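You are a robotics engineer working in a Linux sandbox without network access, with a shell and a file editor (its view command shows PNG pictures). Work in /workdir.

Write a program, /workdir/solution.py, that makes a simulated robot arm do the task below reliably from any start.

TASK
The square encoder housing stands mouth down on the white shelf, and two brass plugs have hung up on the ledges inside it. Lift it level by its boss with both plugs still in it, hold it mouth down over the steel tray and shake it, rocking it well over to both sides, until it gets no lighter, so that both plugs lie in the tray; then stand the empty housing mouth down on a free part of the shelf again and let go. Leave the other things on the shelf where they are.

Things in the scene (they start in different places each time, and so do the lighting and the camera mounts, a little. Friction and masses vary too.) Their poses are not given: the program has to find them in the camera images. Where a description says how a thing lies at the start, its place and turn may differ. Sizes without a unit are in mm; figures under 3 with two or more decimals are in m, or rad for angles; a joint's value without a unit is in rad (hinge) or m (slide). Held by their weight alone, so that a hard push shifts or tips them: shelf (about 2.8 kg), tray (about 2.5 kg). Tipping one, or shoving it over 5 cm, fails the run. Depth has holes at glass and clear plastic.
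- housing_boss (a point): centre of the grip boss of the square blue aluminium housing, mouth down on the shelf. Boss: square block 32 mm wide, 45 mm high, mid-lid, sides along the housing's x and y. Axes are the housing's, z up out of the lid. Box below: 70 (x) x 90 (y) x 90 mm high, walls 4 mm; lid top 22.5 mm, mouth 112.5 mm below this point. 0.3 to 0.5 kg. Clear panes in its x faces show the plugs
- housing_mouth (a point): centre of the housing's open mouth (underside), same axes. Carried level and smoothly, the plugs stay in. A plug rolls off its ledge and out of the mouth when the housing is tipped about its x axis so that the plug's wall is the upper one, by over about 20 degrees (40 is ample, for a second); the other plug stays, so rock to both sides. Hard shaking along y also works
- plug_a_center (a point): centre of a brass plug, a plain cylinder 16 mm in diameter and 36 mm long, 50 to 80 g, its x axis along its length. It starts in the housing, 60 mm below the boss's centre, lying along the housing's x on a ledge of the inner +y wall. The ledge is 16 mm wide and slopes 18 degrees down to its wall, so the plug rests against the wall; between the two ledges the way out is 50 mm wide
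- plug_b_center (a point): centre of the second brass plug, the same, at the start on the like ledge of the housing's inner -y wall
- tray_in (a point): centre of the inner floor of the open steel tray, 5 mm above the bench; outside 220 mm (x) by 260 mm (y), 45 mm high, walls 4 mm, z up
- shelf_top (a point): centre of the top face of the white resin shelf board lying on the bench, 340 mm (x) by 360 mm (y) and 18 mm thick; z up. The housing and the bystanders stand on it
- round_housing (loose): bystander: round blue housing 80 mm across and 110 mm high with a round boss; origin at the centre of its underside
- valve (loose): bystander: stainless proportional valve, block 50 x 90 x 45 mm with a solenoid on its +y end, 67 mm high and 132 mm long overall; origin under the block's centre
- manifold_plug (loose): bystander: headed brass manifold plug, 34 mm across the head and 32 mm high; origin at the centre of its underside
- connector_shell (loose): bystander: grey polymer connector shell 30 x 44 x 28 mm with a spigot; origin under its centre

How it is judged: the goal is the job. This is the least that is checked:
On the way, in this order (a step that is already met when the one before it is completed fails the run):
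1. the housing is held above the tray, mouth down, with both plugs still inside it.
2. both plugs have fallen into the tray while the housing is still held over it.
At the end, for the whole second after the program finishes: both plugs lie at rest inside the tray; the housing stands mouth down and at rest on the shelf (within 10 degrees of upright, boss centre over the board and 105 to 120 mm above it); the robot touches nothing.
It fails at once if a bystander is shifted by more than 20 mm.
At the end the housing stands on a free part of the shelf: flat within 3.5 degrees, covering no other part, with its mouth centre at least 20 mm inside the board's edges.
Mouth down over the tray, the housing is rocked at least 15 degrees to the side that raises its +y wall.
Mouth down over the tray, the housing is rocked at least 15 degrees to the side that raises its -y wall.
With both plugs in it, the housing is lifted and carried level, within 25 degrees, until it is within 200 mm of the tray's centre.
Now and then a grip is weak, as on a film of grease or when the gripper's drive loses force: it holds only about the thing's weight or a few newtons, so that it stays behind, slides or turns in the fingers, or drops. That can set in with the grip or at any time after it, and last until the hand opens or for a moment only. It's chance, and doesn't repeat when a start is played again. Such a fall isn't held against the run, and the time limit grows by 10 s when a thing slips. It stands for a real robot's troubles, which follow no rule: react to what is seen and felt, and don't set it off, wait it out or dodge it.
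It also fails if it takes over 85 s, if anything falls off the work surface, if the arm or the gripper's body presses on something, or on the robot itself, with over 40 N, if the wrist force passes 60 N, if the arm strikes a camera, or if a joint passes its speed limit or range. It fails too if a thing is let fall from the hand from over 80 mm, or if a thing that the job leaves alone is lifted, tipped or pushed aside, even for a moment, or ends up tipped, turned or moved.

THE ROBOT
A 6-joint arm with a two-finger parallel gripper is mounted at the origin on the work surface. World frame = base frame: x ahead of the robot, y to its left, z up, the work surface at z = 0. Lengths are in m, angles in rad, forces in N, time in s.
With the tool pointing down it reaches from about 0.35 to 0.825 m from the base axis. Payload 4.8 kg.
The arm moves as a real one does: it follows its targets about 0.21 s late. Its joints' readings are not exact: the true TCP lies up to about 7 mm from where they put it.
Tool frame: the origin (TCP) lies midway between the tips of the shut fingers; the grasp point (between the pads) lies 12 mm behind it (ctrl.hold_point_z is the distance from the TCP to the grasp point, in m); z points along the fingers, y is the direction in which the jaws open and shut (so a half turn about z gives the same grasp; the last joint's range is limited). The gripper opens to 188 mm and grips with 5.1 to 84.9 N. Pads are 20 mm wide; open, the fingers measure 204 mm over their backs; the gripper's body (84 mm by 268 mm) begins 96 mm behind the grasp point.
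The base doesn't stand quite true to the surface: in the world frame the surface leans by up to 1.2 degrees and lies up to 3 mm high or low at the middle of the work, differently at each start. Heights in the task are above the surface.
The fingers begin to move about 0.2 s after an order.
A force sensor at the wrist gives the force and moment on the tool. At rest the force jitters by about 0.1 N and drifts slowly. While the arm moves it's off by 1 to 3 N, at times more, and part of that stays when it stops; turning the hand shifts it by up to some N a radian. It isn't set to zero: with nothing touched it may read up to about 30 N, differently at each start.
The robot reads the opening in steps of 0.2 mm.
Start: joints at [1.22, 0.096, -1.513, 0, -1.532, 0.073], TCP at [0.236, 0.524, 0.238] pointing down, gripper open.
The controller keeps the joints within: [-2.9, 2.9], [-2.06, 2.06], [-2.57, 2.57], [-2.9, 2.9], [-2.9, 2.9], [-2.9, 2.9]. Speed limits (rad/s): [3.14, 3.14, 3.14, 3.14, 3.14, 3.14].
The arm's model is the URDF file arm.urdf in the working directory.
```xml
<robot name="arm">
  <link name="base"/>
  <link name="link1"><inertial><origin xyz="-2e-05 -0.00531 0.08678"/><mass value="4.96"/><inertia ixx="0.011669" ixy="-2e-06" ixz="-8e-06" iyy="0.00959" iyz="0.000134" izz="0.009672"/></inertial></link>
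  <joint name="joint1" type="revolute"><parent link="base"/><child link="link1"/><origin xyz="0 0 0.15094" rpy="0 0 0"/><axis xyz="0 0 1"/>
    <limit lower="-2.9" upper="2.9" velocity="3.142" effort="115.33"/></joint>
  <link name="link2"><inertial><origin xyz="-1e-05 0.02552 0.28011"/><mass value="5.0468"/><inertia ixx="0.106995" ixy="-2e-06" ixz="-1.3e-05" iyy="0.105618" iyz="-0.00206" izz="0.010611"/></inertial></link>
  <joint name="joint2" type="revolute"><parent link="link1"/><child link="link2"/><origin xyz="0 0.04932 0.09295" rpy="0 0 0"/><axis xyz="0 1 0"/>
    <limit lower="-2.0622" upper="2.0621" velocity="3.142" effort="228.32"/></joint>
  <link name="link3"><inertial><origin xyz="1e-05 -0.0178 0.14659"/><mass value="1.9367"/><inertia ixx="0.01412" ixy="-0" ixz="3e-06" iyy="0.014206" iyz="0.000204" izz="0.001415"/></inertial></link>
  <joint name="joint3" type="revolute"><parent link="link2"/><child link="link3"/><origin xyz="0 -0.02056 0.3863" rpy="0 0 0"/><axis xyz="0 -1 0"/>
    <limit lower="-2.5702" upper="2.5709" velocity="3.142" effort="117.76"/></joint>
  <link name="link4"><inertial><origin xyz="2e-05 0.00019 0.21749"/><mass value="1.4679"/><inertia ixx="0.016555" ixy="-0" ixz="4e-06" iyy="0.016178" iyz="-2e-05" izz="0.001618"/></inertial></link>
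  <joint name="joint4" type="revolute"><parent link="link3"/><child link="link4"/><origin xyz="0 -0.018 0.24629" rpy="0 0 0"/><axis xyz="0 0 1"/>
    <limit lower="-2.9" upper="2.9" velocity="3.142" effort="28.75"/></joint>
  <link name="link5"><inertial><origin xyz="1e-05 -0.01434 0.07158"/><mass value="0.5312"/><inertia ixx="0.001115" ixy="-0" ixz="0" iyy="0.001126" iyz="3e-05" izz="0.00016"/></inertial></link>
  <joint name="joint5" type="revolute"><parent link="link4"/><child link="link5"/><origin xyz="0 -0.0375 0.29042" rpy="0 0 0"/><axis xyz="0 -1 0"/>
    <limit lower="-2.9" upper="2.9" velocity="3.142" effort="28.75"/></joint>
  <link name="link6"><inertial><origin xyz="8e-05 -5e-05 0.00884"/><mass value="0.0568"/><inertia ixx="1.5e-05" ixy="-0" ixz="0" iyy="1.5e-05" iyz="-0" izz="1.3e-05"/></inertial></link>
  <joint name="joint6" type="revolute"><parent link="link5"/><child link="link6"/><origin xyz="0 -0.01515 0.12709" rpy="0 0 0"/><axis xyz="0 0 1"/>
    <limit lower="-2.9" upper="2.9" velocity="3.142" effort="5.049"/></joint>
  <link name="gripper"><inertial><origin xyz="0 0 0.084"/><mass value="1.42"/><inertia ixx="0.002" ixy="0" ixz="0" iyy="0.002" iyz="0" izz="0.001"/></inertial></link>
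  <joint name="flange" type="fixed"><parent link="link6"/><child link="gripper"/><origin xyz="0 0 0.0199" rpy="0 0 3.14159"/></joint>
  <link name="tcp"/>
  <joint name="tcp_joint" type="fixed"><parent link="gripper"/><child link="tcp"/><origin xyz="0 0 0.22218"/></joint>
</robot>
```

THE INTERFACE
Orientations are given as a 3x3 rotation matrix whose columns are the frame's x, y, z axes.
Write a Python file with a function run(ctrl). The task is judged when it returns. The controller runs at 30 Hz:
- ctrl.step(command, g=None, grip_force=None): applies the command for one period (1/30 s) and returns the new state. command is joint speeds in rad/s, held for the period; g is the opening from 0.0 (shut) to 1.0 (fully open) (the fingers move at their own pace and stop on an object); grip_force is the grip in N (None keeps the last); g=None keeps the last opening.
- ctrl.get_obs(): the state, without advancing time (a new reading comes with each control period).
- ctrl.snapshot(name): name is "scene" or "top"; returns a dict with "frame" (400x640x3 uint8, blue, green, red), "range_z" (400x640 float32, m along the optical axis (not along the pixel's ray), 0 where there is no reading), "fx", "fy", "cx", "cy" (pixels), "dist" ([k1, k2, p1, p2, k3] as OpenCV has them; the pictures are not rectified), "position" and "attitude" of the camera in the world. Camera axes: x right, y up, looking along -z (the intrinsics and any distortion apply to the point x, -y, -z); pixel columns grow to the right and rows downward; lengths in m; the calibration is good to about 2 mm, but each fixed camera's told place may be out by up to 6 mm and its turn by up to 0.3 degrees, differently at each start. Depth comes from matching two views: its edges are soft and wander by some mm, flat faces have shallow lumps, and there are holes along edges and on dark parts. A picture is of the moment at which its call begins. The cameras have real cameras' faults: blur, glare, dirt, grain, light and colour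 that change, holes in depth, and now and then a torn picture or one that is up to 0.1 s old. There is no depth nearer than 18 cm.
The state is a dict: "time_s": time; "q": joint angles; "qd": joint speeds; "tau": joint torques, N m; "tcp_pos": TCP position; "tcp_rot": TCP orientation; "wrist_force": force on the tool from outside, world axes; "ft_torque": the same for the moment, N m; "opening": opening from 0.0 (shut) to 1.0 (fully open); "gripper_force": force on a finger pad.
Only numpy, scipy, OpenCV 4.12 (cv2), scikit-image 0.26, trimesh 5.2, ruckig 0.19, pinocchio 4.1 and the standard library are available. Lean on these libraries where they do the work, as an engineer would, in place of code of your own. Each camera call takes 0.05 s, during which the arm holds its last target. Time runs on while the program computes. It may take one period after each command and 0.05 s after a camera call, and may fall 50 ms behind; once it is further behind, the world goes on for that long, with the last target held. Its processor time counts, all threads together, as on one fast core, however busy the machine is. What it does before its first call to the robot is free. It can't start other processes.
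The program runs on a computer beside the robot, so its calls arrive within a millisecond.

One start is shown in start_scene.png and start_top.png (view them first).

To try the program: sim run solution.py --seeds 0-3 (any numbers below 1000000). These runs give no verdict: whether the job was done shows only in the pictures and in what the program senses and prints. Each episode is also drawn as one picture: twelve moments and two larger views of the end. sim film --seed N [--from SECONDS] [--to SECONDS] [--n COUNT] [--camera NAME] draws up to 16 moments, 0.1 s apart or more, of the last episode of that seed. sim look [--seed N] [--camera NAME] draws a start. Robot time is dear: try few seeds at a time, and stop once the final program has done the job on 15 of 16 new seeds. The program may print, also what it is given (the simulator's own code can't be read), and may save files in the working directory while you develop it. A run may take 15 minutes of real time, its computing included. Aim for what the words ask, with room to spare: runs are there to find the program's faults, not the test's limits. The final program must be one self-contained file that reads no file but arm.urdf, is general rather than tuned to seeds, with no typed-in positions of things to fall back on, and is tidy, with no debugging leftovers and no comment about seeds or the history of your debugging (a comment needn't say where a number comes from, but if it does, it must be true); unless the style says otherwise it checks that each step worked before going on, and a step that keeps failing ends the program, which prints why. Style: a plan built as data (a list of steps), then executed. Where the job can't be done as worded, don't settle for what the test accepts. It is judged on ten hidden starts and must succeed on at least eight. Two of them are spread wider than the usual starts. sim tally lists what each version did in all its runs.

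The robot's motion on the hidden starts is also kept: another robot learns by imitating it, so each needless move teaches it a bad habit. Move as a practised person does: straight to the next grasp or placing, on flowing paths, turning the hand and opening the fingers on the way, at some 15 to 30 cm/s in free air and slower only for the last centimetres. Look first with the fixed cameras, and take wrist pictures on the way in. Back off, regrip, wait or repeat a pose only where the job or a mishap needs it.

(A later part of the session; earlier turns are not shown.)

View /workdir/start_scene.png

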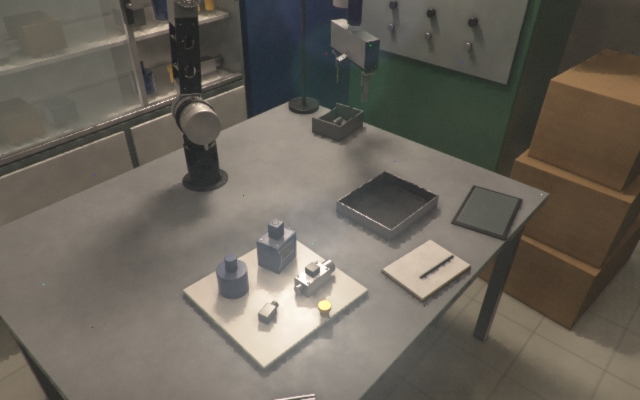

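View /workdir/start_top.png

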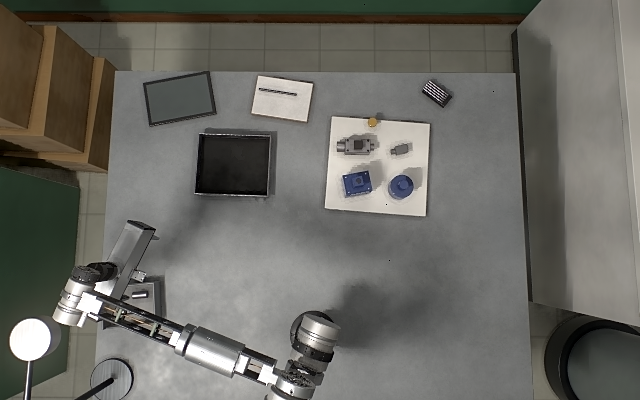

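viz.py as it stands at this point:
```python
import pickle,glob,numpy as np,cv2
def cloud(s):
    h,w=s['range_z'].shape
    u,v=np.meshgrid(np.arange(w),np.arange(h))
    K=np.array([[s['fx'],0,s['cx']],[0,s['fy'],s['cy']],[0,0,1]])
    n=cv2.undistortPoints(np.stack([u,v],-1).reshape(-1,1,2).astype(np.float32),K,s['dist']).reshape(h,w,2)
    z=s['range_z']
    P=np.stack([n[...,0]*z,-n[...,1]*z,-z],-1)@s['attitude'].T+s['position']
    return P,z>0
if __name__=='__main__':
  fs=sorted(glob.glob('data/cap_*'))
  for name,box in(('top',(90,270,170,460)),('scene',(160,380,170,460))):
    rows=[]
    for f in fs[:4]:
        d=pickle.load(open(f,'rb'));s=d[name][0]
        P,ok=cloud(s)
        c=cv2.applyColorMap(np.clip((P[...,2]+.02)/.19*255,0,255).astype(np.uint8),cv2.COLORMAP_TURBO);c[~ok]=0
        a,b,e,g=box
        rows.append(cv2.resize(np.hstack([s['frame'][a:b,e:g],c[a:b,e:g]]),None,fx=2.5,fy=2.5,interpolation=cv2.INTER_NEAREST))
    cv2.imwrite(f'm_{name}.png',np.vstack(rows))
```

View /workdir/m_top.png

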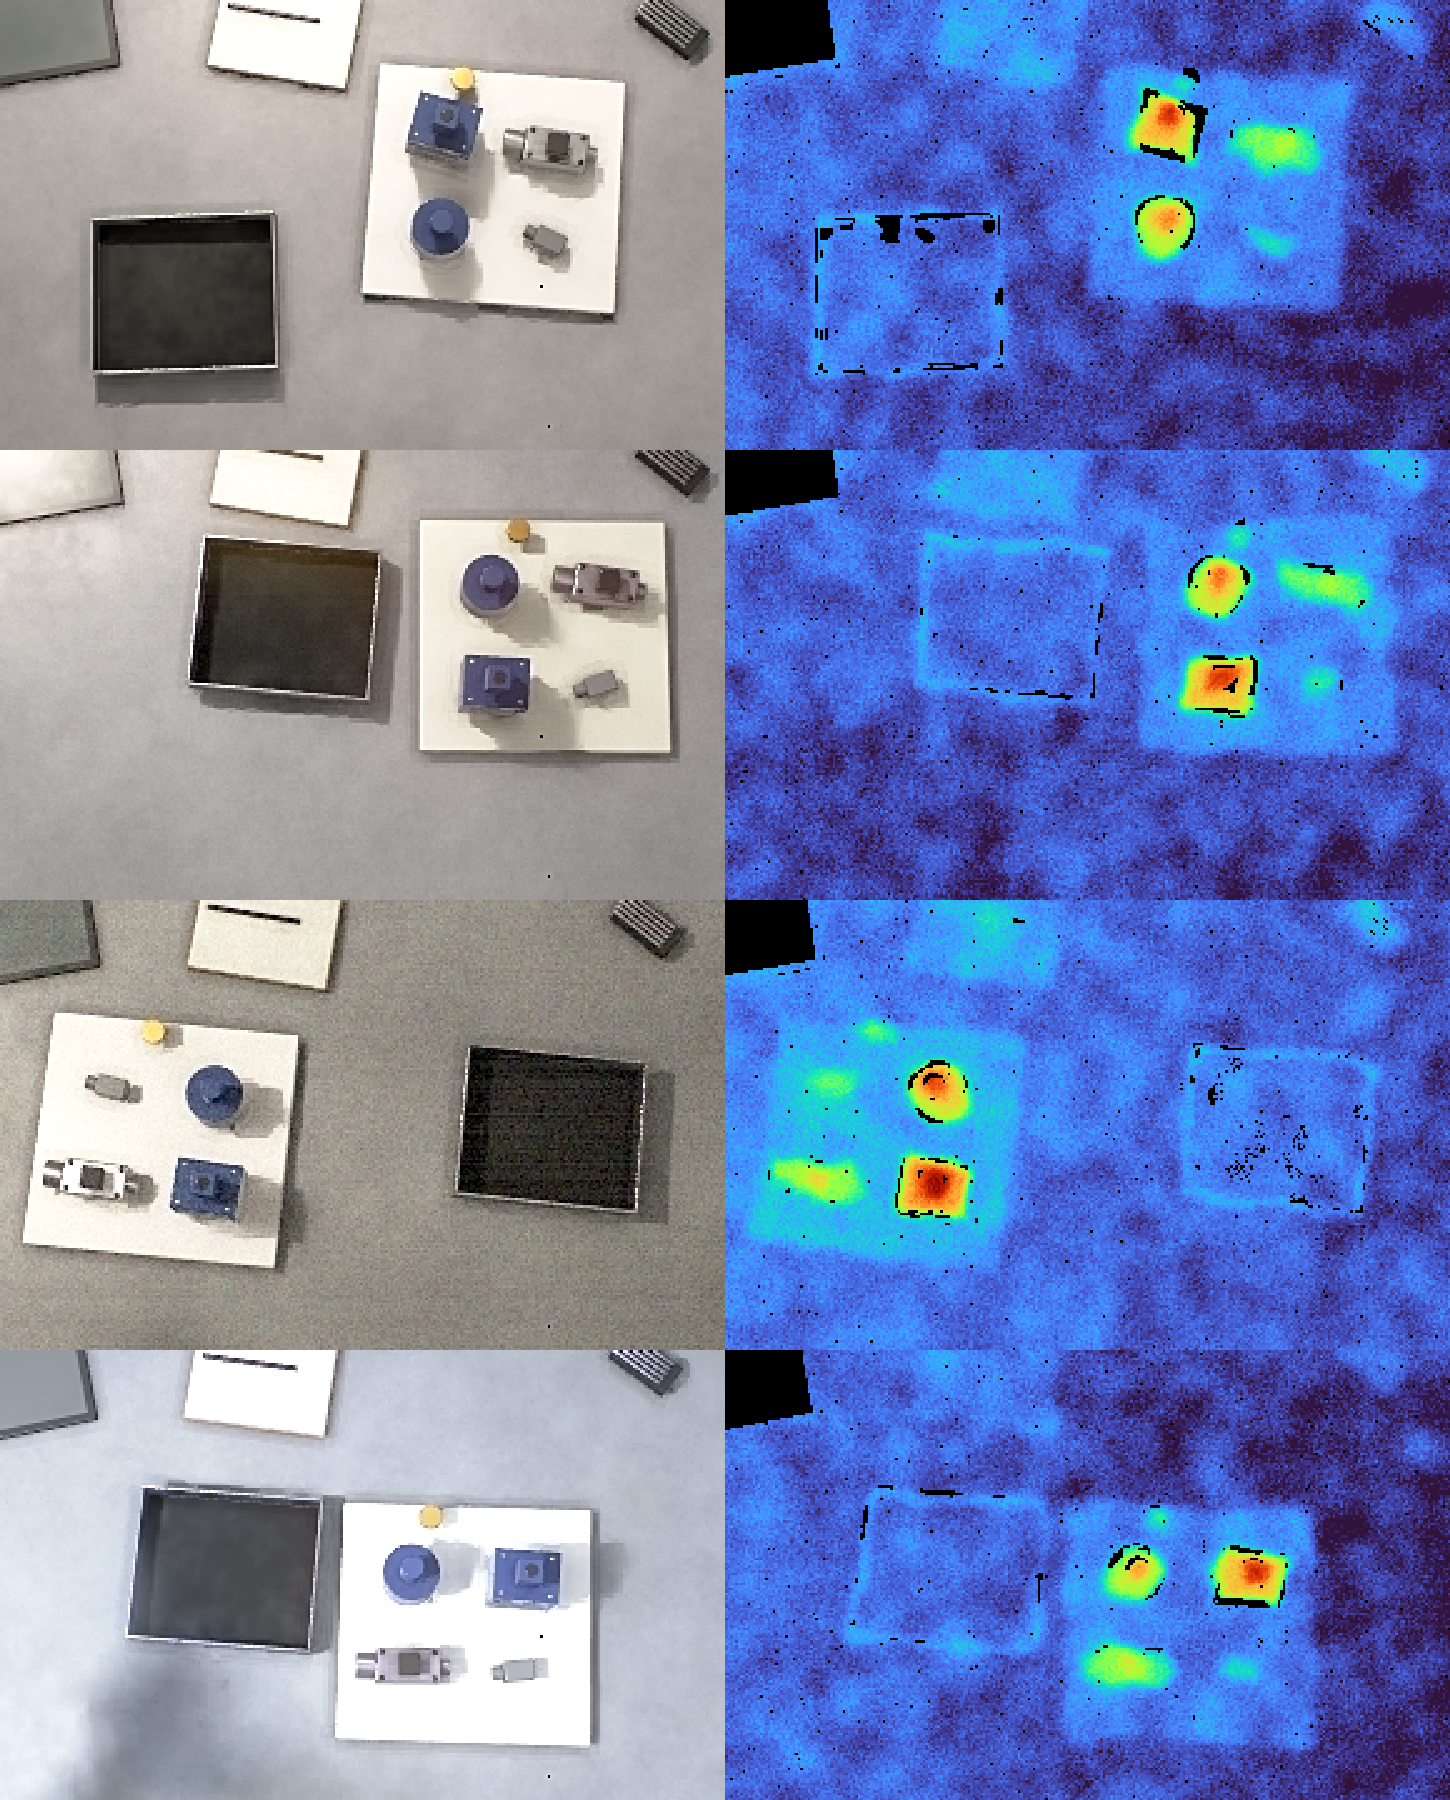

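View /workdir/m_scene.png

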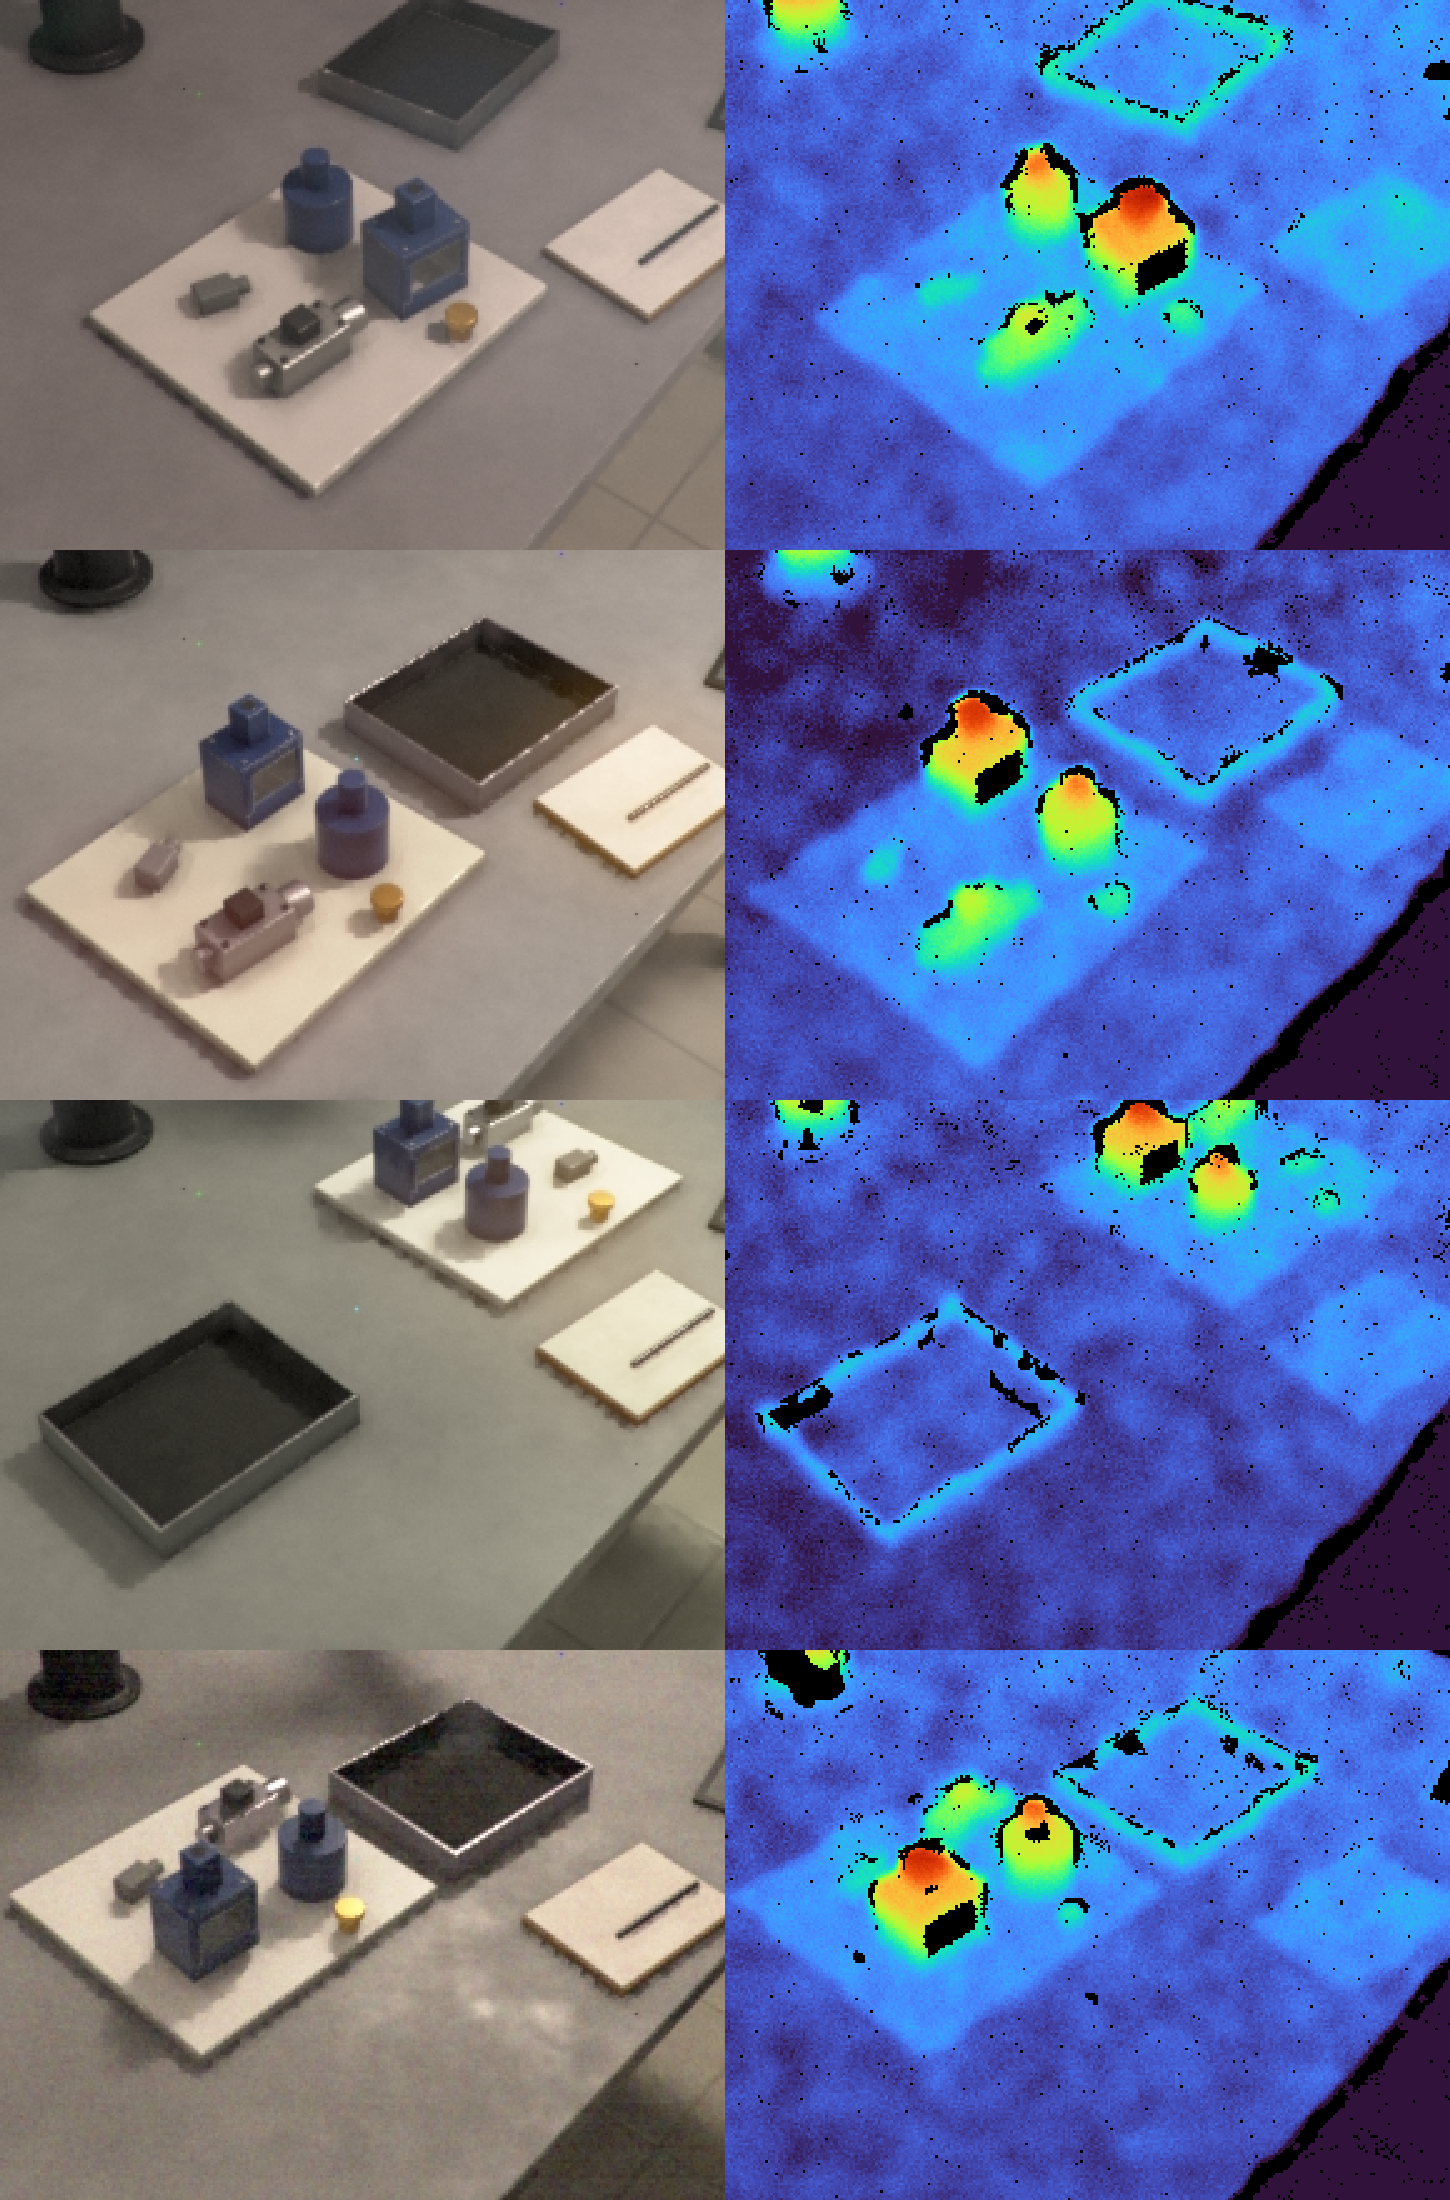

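```bash
cd /workdir; cat > v2.py <<'E'
from viz import *
fs=sorted(glob.glob('data/cap_*'))
rows=[]
for f in fs:
    d=pickle.load(open(f,'rb'));row=[]
    for name in('top','scene'):
      for s in d[name][:2]:
        P,ok=cloud(s)
        m=ok&(P[...,0]>.15)&(P[...,0]<.85)&(abs(P[...,1])<.55)&(abs(P[...,2])<.05)
        p=P[m];A=np.c_[p[:,0]-.55,p[:,1],np.ones(len(p))];w=np.ones(len(p),bool)
        for t in (.02,.012,.01,.01,.01):
            c=np.linalg.lstsq(A[w],p[w,2],rcond=None)[0];r=p[:,2]-A@c;w=abs(r)<t
        print(f[9:16],name,np.round([np.degrees(c[0]),np.degrees(c[1]),c[2]*1e3,r[w].std()*1e3],2),end=' | ')
      im=s['frame'].astype(np.float32);g=np.median(im[m],0);n=im/g
      bl=(n[...,0]-n[...,2])/(n.mean(2)+.15)
      a,b,e,h=(110,270,160,460) if name=='top' else (160,320,170,470)
      row+= [s['frame'][a:b,e:h],cv2.applyColorMap(np.clip(128+bl*128,0,255).astype(np.uint8),cv2.COLORMAP_TURBO)[a:b,e:h]]
    print()
    rows.append(np.hstack(row))
cv2.imwrite('m.png',cv2.resize(np.vstack(rows),None,fx=1.5,fy=1.5,interpolation=cv2.INTER_NEAREST))
E
python v2.py
```

View /workdir/m.png

```text
0.24992 top [ 0.8   0.95 -2.35  4.95] | 0.24992 top [ 0.91  0.98 -1.76  4.91] | 0.24992 scene [0.37 1.16 6.05 3.86] | 0.24992 scene [0.26 1.14 5.53 3.88] | 
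0.25874 top [ 1.69 -0.06  1.73  5.12] | 0.25874 top [ 1.82 -0.02  1.43  5.06] | 0.25874 scene [ 1.57  0.29 -3.52  4.23] | 0.25874 scene [ 1.47  0.26 -3.85  4.18] | 
0.27477 top [0.56 0.83 6.72 5.09] | 0.27477 top [0.45 0.89 6.49 5.05] | 0.27477 scene [ 0.24  1.17 -1.91  4.12] | 0.27477 scene [ 0.25  1.16 -1.88  4.12] | 
0.28021 top [ 0.08  1.02 -2.74  4.98] | 0.28021 top [ 0.02  1.1  -2.93  4.96] | 0.28021 scene [-0.18  1.01  2.22  4.  ] | 0.28021 scene [-0.09  0.92  1.83  4.04] | 
0.28772 top [ 0.04  0.75 15.5   4.95] | 0.28772 top [ 0.1   0.75 15.55  5.01] | 0.28772 scene [-0.24  0.99 10.17  4.18] | 0.28772 scene [-0.31  0.99 10.06  4.01] | 
0.29161 top [-0.45 -0.11  8.97  4.97] | 0.29161 top [-0.47 -0.11  8.53  5.04] | 0.29161 scene [-0.73  0.01  8.05  4.02] | 0.29161 scene [-0.79 -0.    8.18  4.06] | 
0.29907 top [-1.01  0.28 -1.74  5.09] | 0.29907 top [-0.88  0.3  -1.26  5.04] | 0.29907 scene [-0.93  0.28 -5.    3.84] | 0.29907 scene [-0.95  0.3  -5.1   3.9 ] | 
0.33199 top [-0.51 -0.06 -0.99  5.01] | 0.33199 top [-0.49 -0.07 -0.64  5.03] | 0.33199 scene [-0.8   0.29  3.93  3.92] | 0.33199 scene [-0.92  0.33  4.89  4.07] |
```

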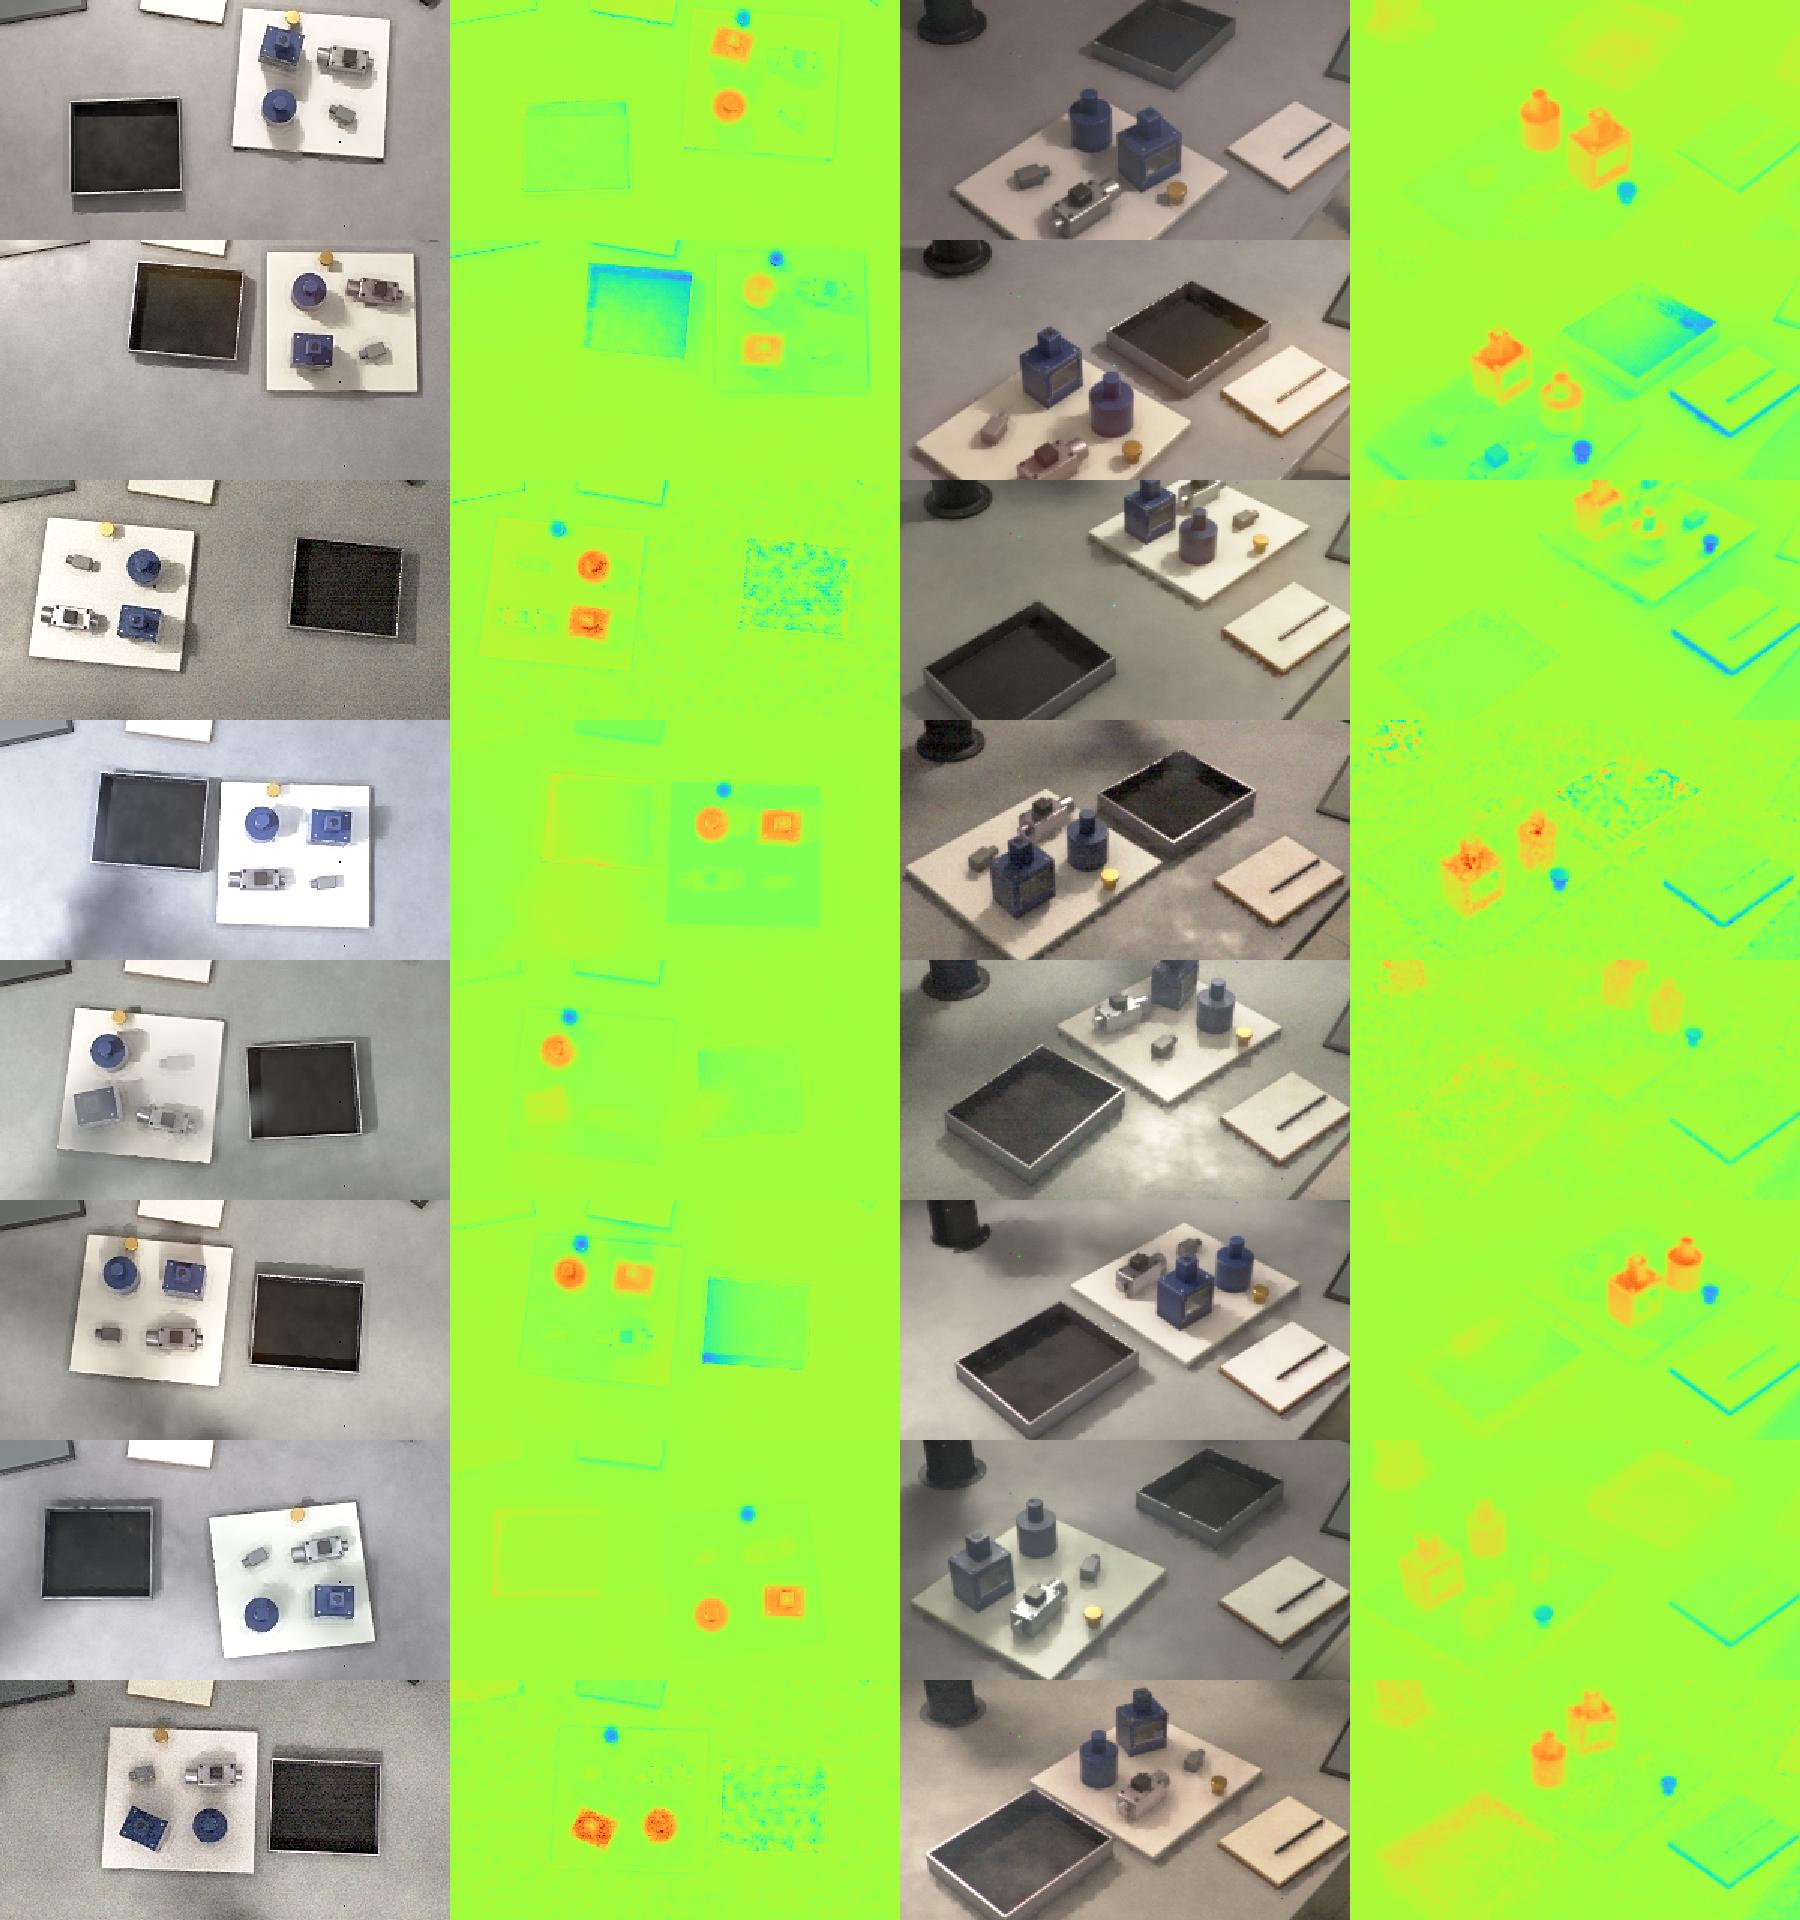

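```bash
cd /workdir; cat > per.py <<'E'
import itertools
import cv2
import numpy as np
from scipy import ndimage, optimize
from scipy.spatial.transform import Rotation

cv2.setNumThreads(1)

BOX = np.array([0.070, 0.090, 0.090])
BOSS = np.array([0.032, 0.032, 0.045])
MOUTH = 0.1125
SHELF = np.array([0.340, 0.360, 0.018])
TRAY = np.array([0.220, 0.260, 0.045])
WORK = np.array([[0.20, -0.65], [1.00, 0.65]])
WORK_MIDDLE = np.array([0.58, 0.0])
CELL = 0.004
UP = np.array([0., 0., 1.])


def turn(axis, angle):
    return Rotation.from_rotvec(np.asarray(axis, float) * angle).as_matrix()


class View:
    """One camera's picture, with its depth as world points."""

    def __init__(self, shots):
        shot = shots[0]
        self.K = np.array([[shot["fx"], 0, shot["cx"]], [0, shot["fy"], shot["cy"]], [0, 0, 1]])
        self.dist = np.asarray(shot["dist"], float)
        self.origin = np.asarray(shot["position"], float)
        self.axes = np.asarray(shot["attitude"]) * [1, -1, -1]
        frames = [cv2.undistort(s["frame"], self.K, self.dist) for s in shots]
        self.colour = np.median(frames, axis=0).astype(np.float32)
        self.shade = np.log(self.colour.mean(2) + 25)
        maps = cv2.initUndistortRectifyMap(self.K, self.dist, None, self.K, self.shade.shape[::-1], cv2.CV_32F)
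        depth = np.median([s["range_z"] for s in shots], axis=0).astype(np.float32)
        self.depth = cv2.remap(depth, *maps, cv2.INTER_NEAREST)
        v, u = np.indices(self.depth.shape)
        self.rays = (np.dstack([u, v, np.ones_like(u)]) @ (self.axes @ np.linalg.inv(self.K)).T).astype(np.float32)
        self.slopes = {}

    def points(self):
        return self.origin + self.rays * np.where(self.depth > 0, self.depth, np.nan)[..., None]

    def pixels(self, points):
        p = (points - self.origin) @ self.axes @ self.K.T
        return p[..., :2] / p[..., 2:]

    def slope(self, blur):
        if blur not in self.slopes:
            soft = cv2.GaussianBlur(self.shade, (0, 0), blur)
            self.slopes[blur] = [g * blur for g in np.gradient(soft)[::-1]]
        return self.slopes[blur]


def sample(image, pixels):
    return ndimage.map_coordinates(image, np.moveaxis(pixels, -1, 0)[::-1], order=1, mode="nearest")


def fit_plane(view):
    p = view.points()[::3, ::3].reshape(-1, 3)
    p = p[(np.abs(p[:, :2] - WORK_MIDDLE) < [0.35, 0.55]).all(1) & (np.abs(p[:, 2]) < 0.05)]
    A = np.c_[p[:, :2] - WORK_MIDDLE, np.ones(len(p))]
    keep = np.ones(len(p), bool)
    for band in (0.02, 0.012, 0.01, 0.01, 0.01):
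        plane = np.linalg.lstsq(A[keep], p[keep, 2], rcond=None)[0]
        keep = np.abs(p[:, 2] - A @ plane) < band
    return plane


class Bench:
    def __init__(self, views):
        self.planes = [fit_plane(v) for v in views]
        self.lean = np.mean(self.planes, axis=0)[:2]
        self.normal = np.r_[-self.lean, 1] / np.linalg.norm(np.r_[self.lean, 1])
        self.level = turn(np.cross(UP, self.normal), 1.0)

    def point(self, xy, height):
        xy = np.asarray(xy)
        return np.concatenate([xy, ((xy - WORK_MIDDLE) @ self.lean + height)[..., None]], -1)

    def height(self, p):
        return p[..., 2] - (p[..., :2] - WORK_MIDDLE) @ self.lean

    def rectify(self, views):
        for view, plane in zip(views, self.planes):
            view.depth *= view.origin[2] / (view.origin[2] - plane[2])


def find_rectangle(views, bench, size, sign, avoid=None):
    """Best place and turn for a rectangle that is brighter (sign 1) or darker (-1) inside."""
    n = int(1.4 / CELL)
    grid = (np.moveaxis(np.indices((n, n)), 0, -1) - n / 2) * CELL
    plans = []
    for view in views:
        px = view.pixels(bench.point(grid + WORK_MIDDLE, size[2])).astype(np.float32)
        plans.append(cv2.remap(view.shade, px, None, cv2.INTER_LINEAR, borderMode=cv2.BORDER_REPLICATE))
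    plan = sign * np.dstack(plans)
    def search(yaws):
        best = (-np.inf,)
        for yaw in yaws:
            M = cv2.getRotationMatrix2D((n / 2, n / 2), -np.degrees(yaw), 1)
            img = cv2.warpAffine(plan, M, (n, n), borderMode=cv2.BORDER_REPLICATE)
            soft = cv2.blur(img, (3, 3))
            steps = [np.tanh((np.roll(soft, -2, a) - np.roll(soft, 2, a)) / 0.25) for a in (0, 1)]
            steps = [(s[..., 0] + s[..., 1]) / 2 for s in steps]
            for hx, hy, extra in ((*size[:2], 0), (*size[1::-1], np.pi / 2)):
                hx, hy = round(hx / 2 / CELL), round(hy / 2 / CELL)
                gx, gy = cv2.blur(steps[0], (2 * hy, 1)), cv2.blur(steps[1], (1, 2 * hx))
                sides = [np.roll(gx, hx, 0), -np.roll(gx, -hx, 0), np.roll(gy, hy, 1), -np.roll(gy, -hy, 1)]
                score = sum(sides) / 4 + np.minimum.reduce(sides)
                i = np.unravel_index(score.argmax(), score.shape)
                if score[i] > best[0]:
                    best = (score[i], yaw, extra, WORK_MIDDLE + turn(UP, yaw)[:2, :2] @ grid[i])
        return best
    coarse = search(np.radians(np.arange(-45, 45, 4)))
    score, yaw, extra, xy = search(coarse[1] + np.radians(np.arange(-2, 2.1, 1)))
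    return score, xy, yaw + extra


def box_edges(size, centre):
    """Points on a box's edges, with the edge's direction and the normals of the two faces that meet there."""
    rows = []
    for a, b, c in ((0, 1, 2), (1, 2, 0), (2, 0, 1)):
        e = np.eye(3)
        for sb, sc in itertools.product((-1, 1), repeat=2):
            for t in np.linspace(-0.42, 0.42, round(size[a] / 0.006)):
                rows.append([centre + size * (t * e[a] + sb * e[b] / 2 + sc * e[c] / 2), e[a], sb * e[b], sc * e[c]])
    return np.array(rows)

PARTS = [(BOX, np.array([0, 0, BOX[2] / 2 - MOUTH])), (BOSS, np.zeros(3))]
EDGES = np.concatenate([box_edges(*part) for part in PARTS])


def hidden(points, eye):
    """Which points (housing frame) the housing itself hides from the eye."""
    out = np.zeros(len(points), bool)
    for size, centre in PARTS:
        t = (centre + np.array([-1, 1])[:, None, None] * (size / 2 - 0.001) - points) / (eye - points + 1e-9)
        out |= np.maximum(t.min(0).max(1), 0) < t.max(0).min(1)
    return out


def outline(view, p, R):
    """Edge points seen from a camera: place, direction, and the way out across the edge, if it is on the silhouette."""
    eye = (view.origin - p) @ R
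    e = EDGES[~hidden(EDGES[:, 0], eye)]
    facing = np.einsum("nij,nj->ni", e[:, 2:], eye - e[:, 0]) > 0
    e, facing = e[facing.any(1)], facing[facing.any(1)]
    behind = e[:, 0] + 0.002 * (e[:, 2] + e[:, 3])
    rim = ~facing.all(1) & ~hidden(behind, 2 * behind - eye)
    world = p + e[:, 0] @ R.T
    px = view.pixels(world)
    along = view.pixels(world + 0.005 * e[:, 1] @ R.T) - px
    out = view.pixels(world + 0.005 * (e[:, 2] + e[:, 3]) @ R.T) - px
    length = np.linalg.norm(along, axis=1)
    normal = along[:, ::-1] * [1, -1] / length[:, None]
    normal *= np.sign((normal * out).sum(1))[:, None]
    return e[:, 0], normal, length / length.sum(), rim


def edge_score(view, edges, p, R, blur):
    points, normal, weight, rim = edges
    px = view.pixels(p + points @ R.T)
    gx, gy = view.slope(blur)
    g = sample(gx, px) * normal[:, 0] + sample(gy, px) * normal[:, 1]
    g = np.where(rim, g, 0.5 * np.abs(g))
    return weight @ (g / np.sqrt(np.abs(g) + 0.03))


def fit_upright(view, bench, xy, yaw, height, blurs=(2.0, 0.8)):
    pose = lambda x: (bench.point(x[:2], height), bench.level @ turn(UP, x[2]))
    x = np.r_[xy, yaw]
    for blur in blurs:
        edges = outline(view, *pose(x))
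        step = np.diag([0.003, 0.003, 0.07]) * blur
        fit = optimize.minimize(lambda x: -edge_score(view, edges, *pose(x), blur), x, method="Nelder-Mead",
                                options=dict(initial_simplex=np.vstack([x, x + step]), xatol=5e-4, fatol=1e-3))
        x = fit.x
    return -fit.fun, x
E
cat > t1.py <<'E'
from per import *
import pickle,glob,time
rows=[]
for f in sorted(glob.glob('data/cap_*')):
    d=pickle.load(open(f,'rb'));t=time.time()
    V=[View(d['top']),View(d['scene'])];b=Bench(V);b.rectify(V);t1=time.time()
    sh=find_rectangle(V,b,SHELF,1);tr=find_rectangle(V,b,TRAY-[.008,.008,0],-1);t2=time.time()
    P=V[0].points();h=b.height(P)
    loc=(P[...,:2]-sh[1])@turn(UP,sh[2])[:2,:2]
    m=(h>.075)&(h<.2)&(abs(loc)<SHELF[:2]/2).all(-1)
    lab,n=ndimage.label(m);c=[]
    for i in range(1,n+1):
        k=lab==i
        if k.sum()<120: continue
        xy=P[k][:,:2].mean(0)
        best=max((fit_upright(V[0],b,xy,y,.018+MOUTH) for y in np.radians([-60,-30,0,30,60,90])),key=lambda r:r[0])
        s2=fit_upright(V[1],b,best[1][:2],best[1][2],.018+MOUTH)
        c.append((np.percentile(h[k],60),best,s2))
        print('   ',k.sum(),np.round(np.percentile(h[k],[50,60,90])*1e3),round(best[0],3),round(s2[0],3),np.round(best[1],3),'cen',np.round((xy-best[1][:2])*1e3),'scene-top',np.round((s2[1]-best[1])*[1e3,1e3,57.3],1))
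    print(f,np.round([t1-t,t2-t1,time.time()-t2],2),'shelf',round(sh[0],2),sh[1].round(3),round(sh[2],2),'tray',round(tr[0],2),tr[1].round(3),round(tr[2],2))
    _,best,s2=max(c,key=lambda r:r[0]);row=[]
    for v,x in zip(V,(best[1],s2[1])):
        im=cv2.resize(v.colour.astype(np.uint8),None,fx=4,fy=4,interpolation=cv2.INTER_CUBIC)
        p,R=b.point(x[:2],.018+MOUTH),b.level@turn(UP,x[2])
        e=outline(v,p,R)
        for q,r in zip(v.pixels(p+e[0]@R.T),e[3]): cv2.circle(im,tuple(np.int32(q*4+1.5)),1,(0,0,255) if r else (0,255,0),-1)
        for r,s in((sh,SHELF),(tr,TRAY)):
            cs=np.array([[1,1],[1,-1],[-1,-1],[-1,1]])*s[:2]/2@turn(UP,r[2])[:2,:2].T+r[1]
            cv2.polylines(im,[np.int32(v.pixels(b.point(cs,s[2]))*4+1.5)],True,(0,0,255),2)
        u=np.int32(v.pixels(p-[0,0,.04])*4);row.append(im[u[1]-125:u[1]+125,u[0]-125:u[0]+125])
        row.append(cv2.resize(im[400:1500,600:2000],(318,250),interpolation=cv2.INTER_AREA))
    rows.append(np.hstack(row))
cv2.imwrite('m.png',np.vstack(rows))
E
OMP_NUM_THREADS=1 python t1.py
```

View /workdir/m.png

```text
    444 [105. 108. 137.] 0.225 0.186 [ 0.681 -0.117 -0.256] cen [-4.  3.] scene-top [-5.5  7.6  2.4]
    300 [ 89.  93. 116.] 0.163 0.097 [ 0.546 -0.114  1.463] cen [-3.  1.] scene-top [ 18.7 -13.5 -24.3]
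data/cap_0.24992.pkl [0.32 0.44 0.33] shelf 1.24 [ 0.612 -0.192] -0.05 tray 1.56 [0.444 0.253] 0.07
    311 [ 90.  94. 116.] 0.169 0.098 [ 0.643 -0.177  1.293] cen [ 6. -6.] scene-top [ 1.5 -9.7 -6.6]
    503 [106. 109. 137.] 0.235 0.222 [ 0.513 -0.19  -0.049] cen [-4.  3.] scene-top [1.9 1.9 4.5]
data/cap_0.25874.pkl [0.19 0.43 0.31] shelf 1.32 [ 0.599 -0.266] 0.02 tray 1.89 [0.614 0.112] -0.07
    292 [ 92.  98. 119.] 0.178 0.114 [ 0.579  0.169 -0.728] cen [11.  9.] scene-top [-8.3 -8.7 21.9]
    486 [108. 113. 144.] 0.24 0.248 [ 0.455  0.183 -0.123] cen [-0. -3.] scene-top [-8.8  3.   5.2]
data/cap_0.27477.pkl [0.16 0.44 0.32] shelf 1.41 [0.532 0.262] -0.07 tray 1.75 [ 0.551 -0.293] -0.1
    473 [106. 109. 142.] 0.213 0.233 [ 0.526 -0.251 -0.095] cen [-0.  4.] scene-top [ 1.1 -3.9  0.4]
    187 [ 86.  88. 112.] 0.142 0.151 [ 0.536 -0.108  0.218] cen [-4. 15.] scene-top [-5.4 17.1 29.3]
data/cap_0.28021.pkl [0.14 0.44 0.29] shelf 1.58 [ 0.473 -0.173] -0.05 tray 1.78 [0.55  0.167] -0.12
    320 [ 89.  91. 110.] 0.152 0.175 [0.582 0.247 0.822] cen [-6.  8.] scene-top [  4.4 -15.4 -11.8]
    574 [108. 112. 141.] 0.089 0.196 [0.45  0.287 0.204] cen [  1. -12.] scene-top [-16.7   3.7  -1.3]
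data/cap_0.28772.pkl [0.14 0.45 0.34] shelf 0.89 [0.506 0.191] -0.1 tray 1.16 [ 0.475 -0.186] 0.07
    319 [ 91.  95. 116.] 0.163 0.132 [ 0.623  0.254 -1.247] cen [-9. -3.] scene-top [-11.    9.2   0.6]
    520 [107. 109. 136.] 0.235 0.219 [ 0.605  0.103 -0.128] cen [-3. -1.] scene-top [-5.5  7.7  5.3]
data/cap_0.29161.pkl [0.16 0.43 0.32] shelf 1.46 [0.538 0.186] -0.09 tray 1.88 [ 0.505 -0.181] -0.07
    437 [105. 109. 137.] 0.223 0.2 [ 0.407 -0.238 -0.024] cen [-4.  6.] scene-top [  6.6 -13.   -2.3]
    302 [ 93.  96. 117.] 0.173 0.134 [ 0.387 -0.082  0.831] cen [-9. 10.] scene-top [-3.   0.1 -3.1]
data/cap_0.29907.pkl [0.15 0.58 0.45] shelf 1.05 [ 0.468 -0.154] 0.07 tray 1.37 [0.535 0.303] -0.02
    522 [109. 114. 143.] 0.301 0.234 [ 0.445  0.166 -0.424] cen [-0. -4.] scene-top [-0.5  5.3 -0.2]
    309 [ 89.  94. 115.] 0.182 0.108 [0.465 0.017 1.633] cen [-10.  -3.] scene-top [-4.8  8.8 42.2]
data/cap_0.33199.pkl [0.14 0.45 0.31] shelf 1.34 [0.524 0.091] -0.02 tray 1.89 [ 0.501 -0.243] -0.03
```

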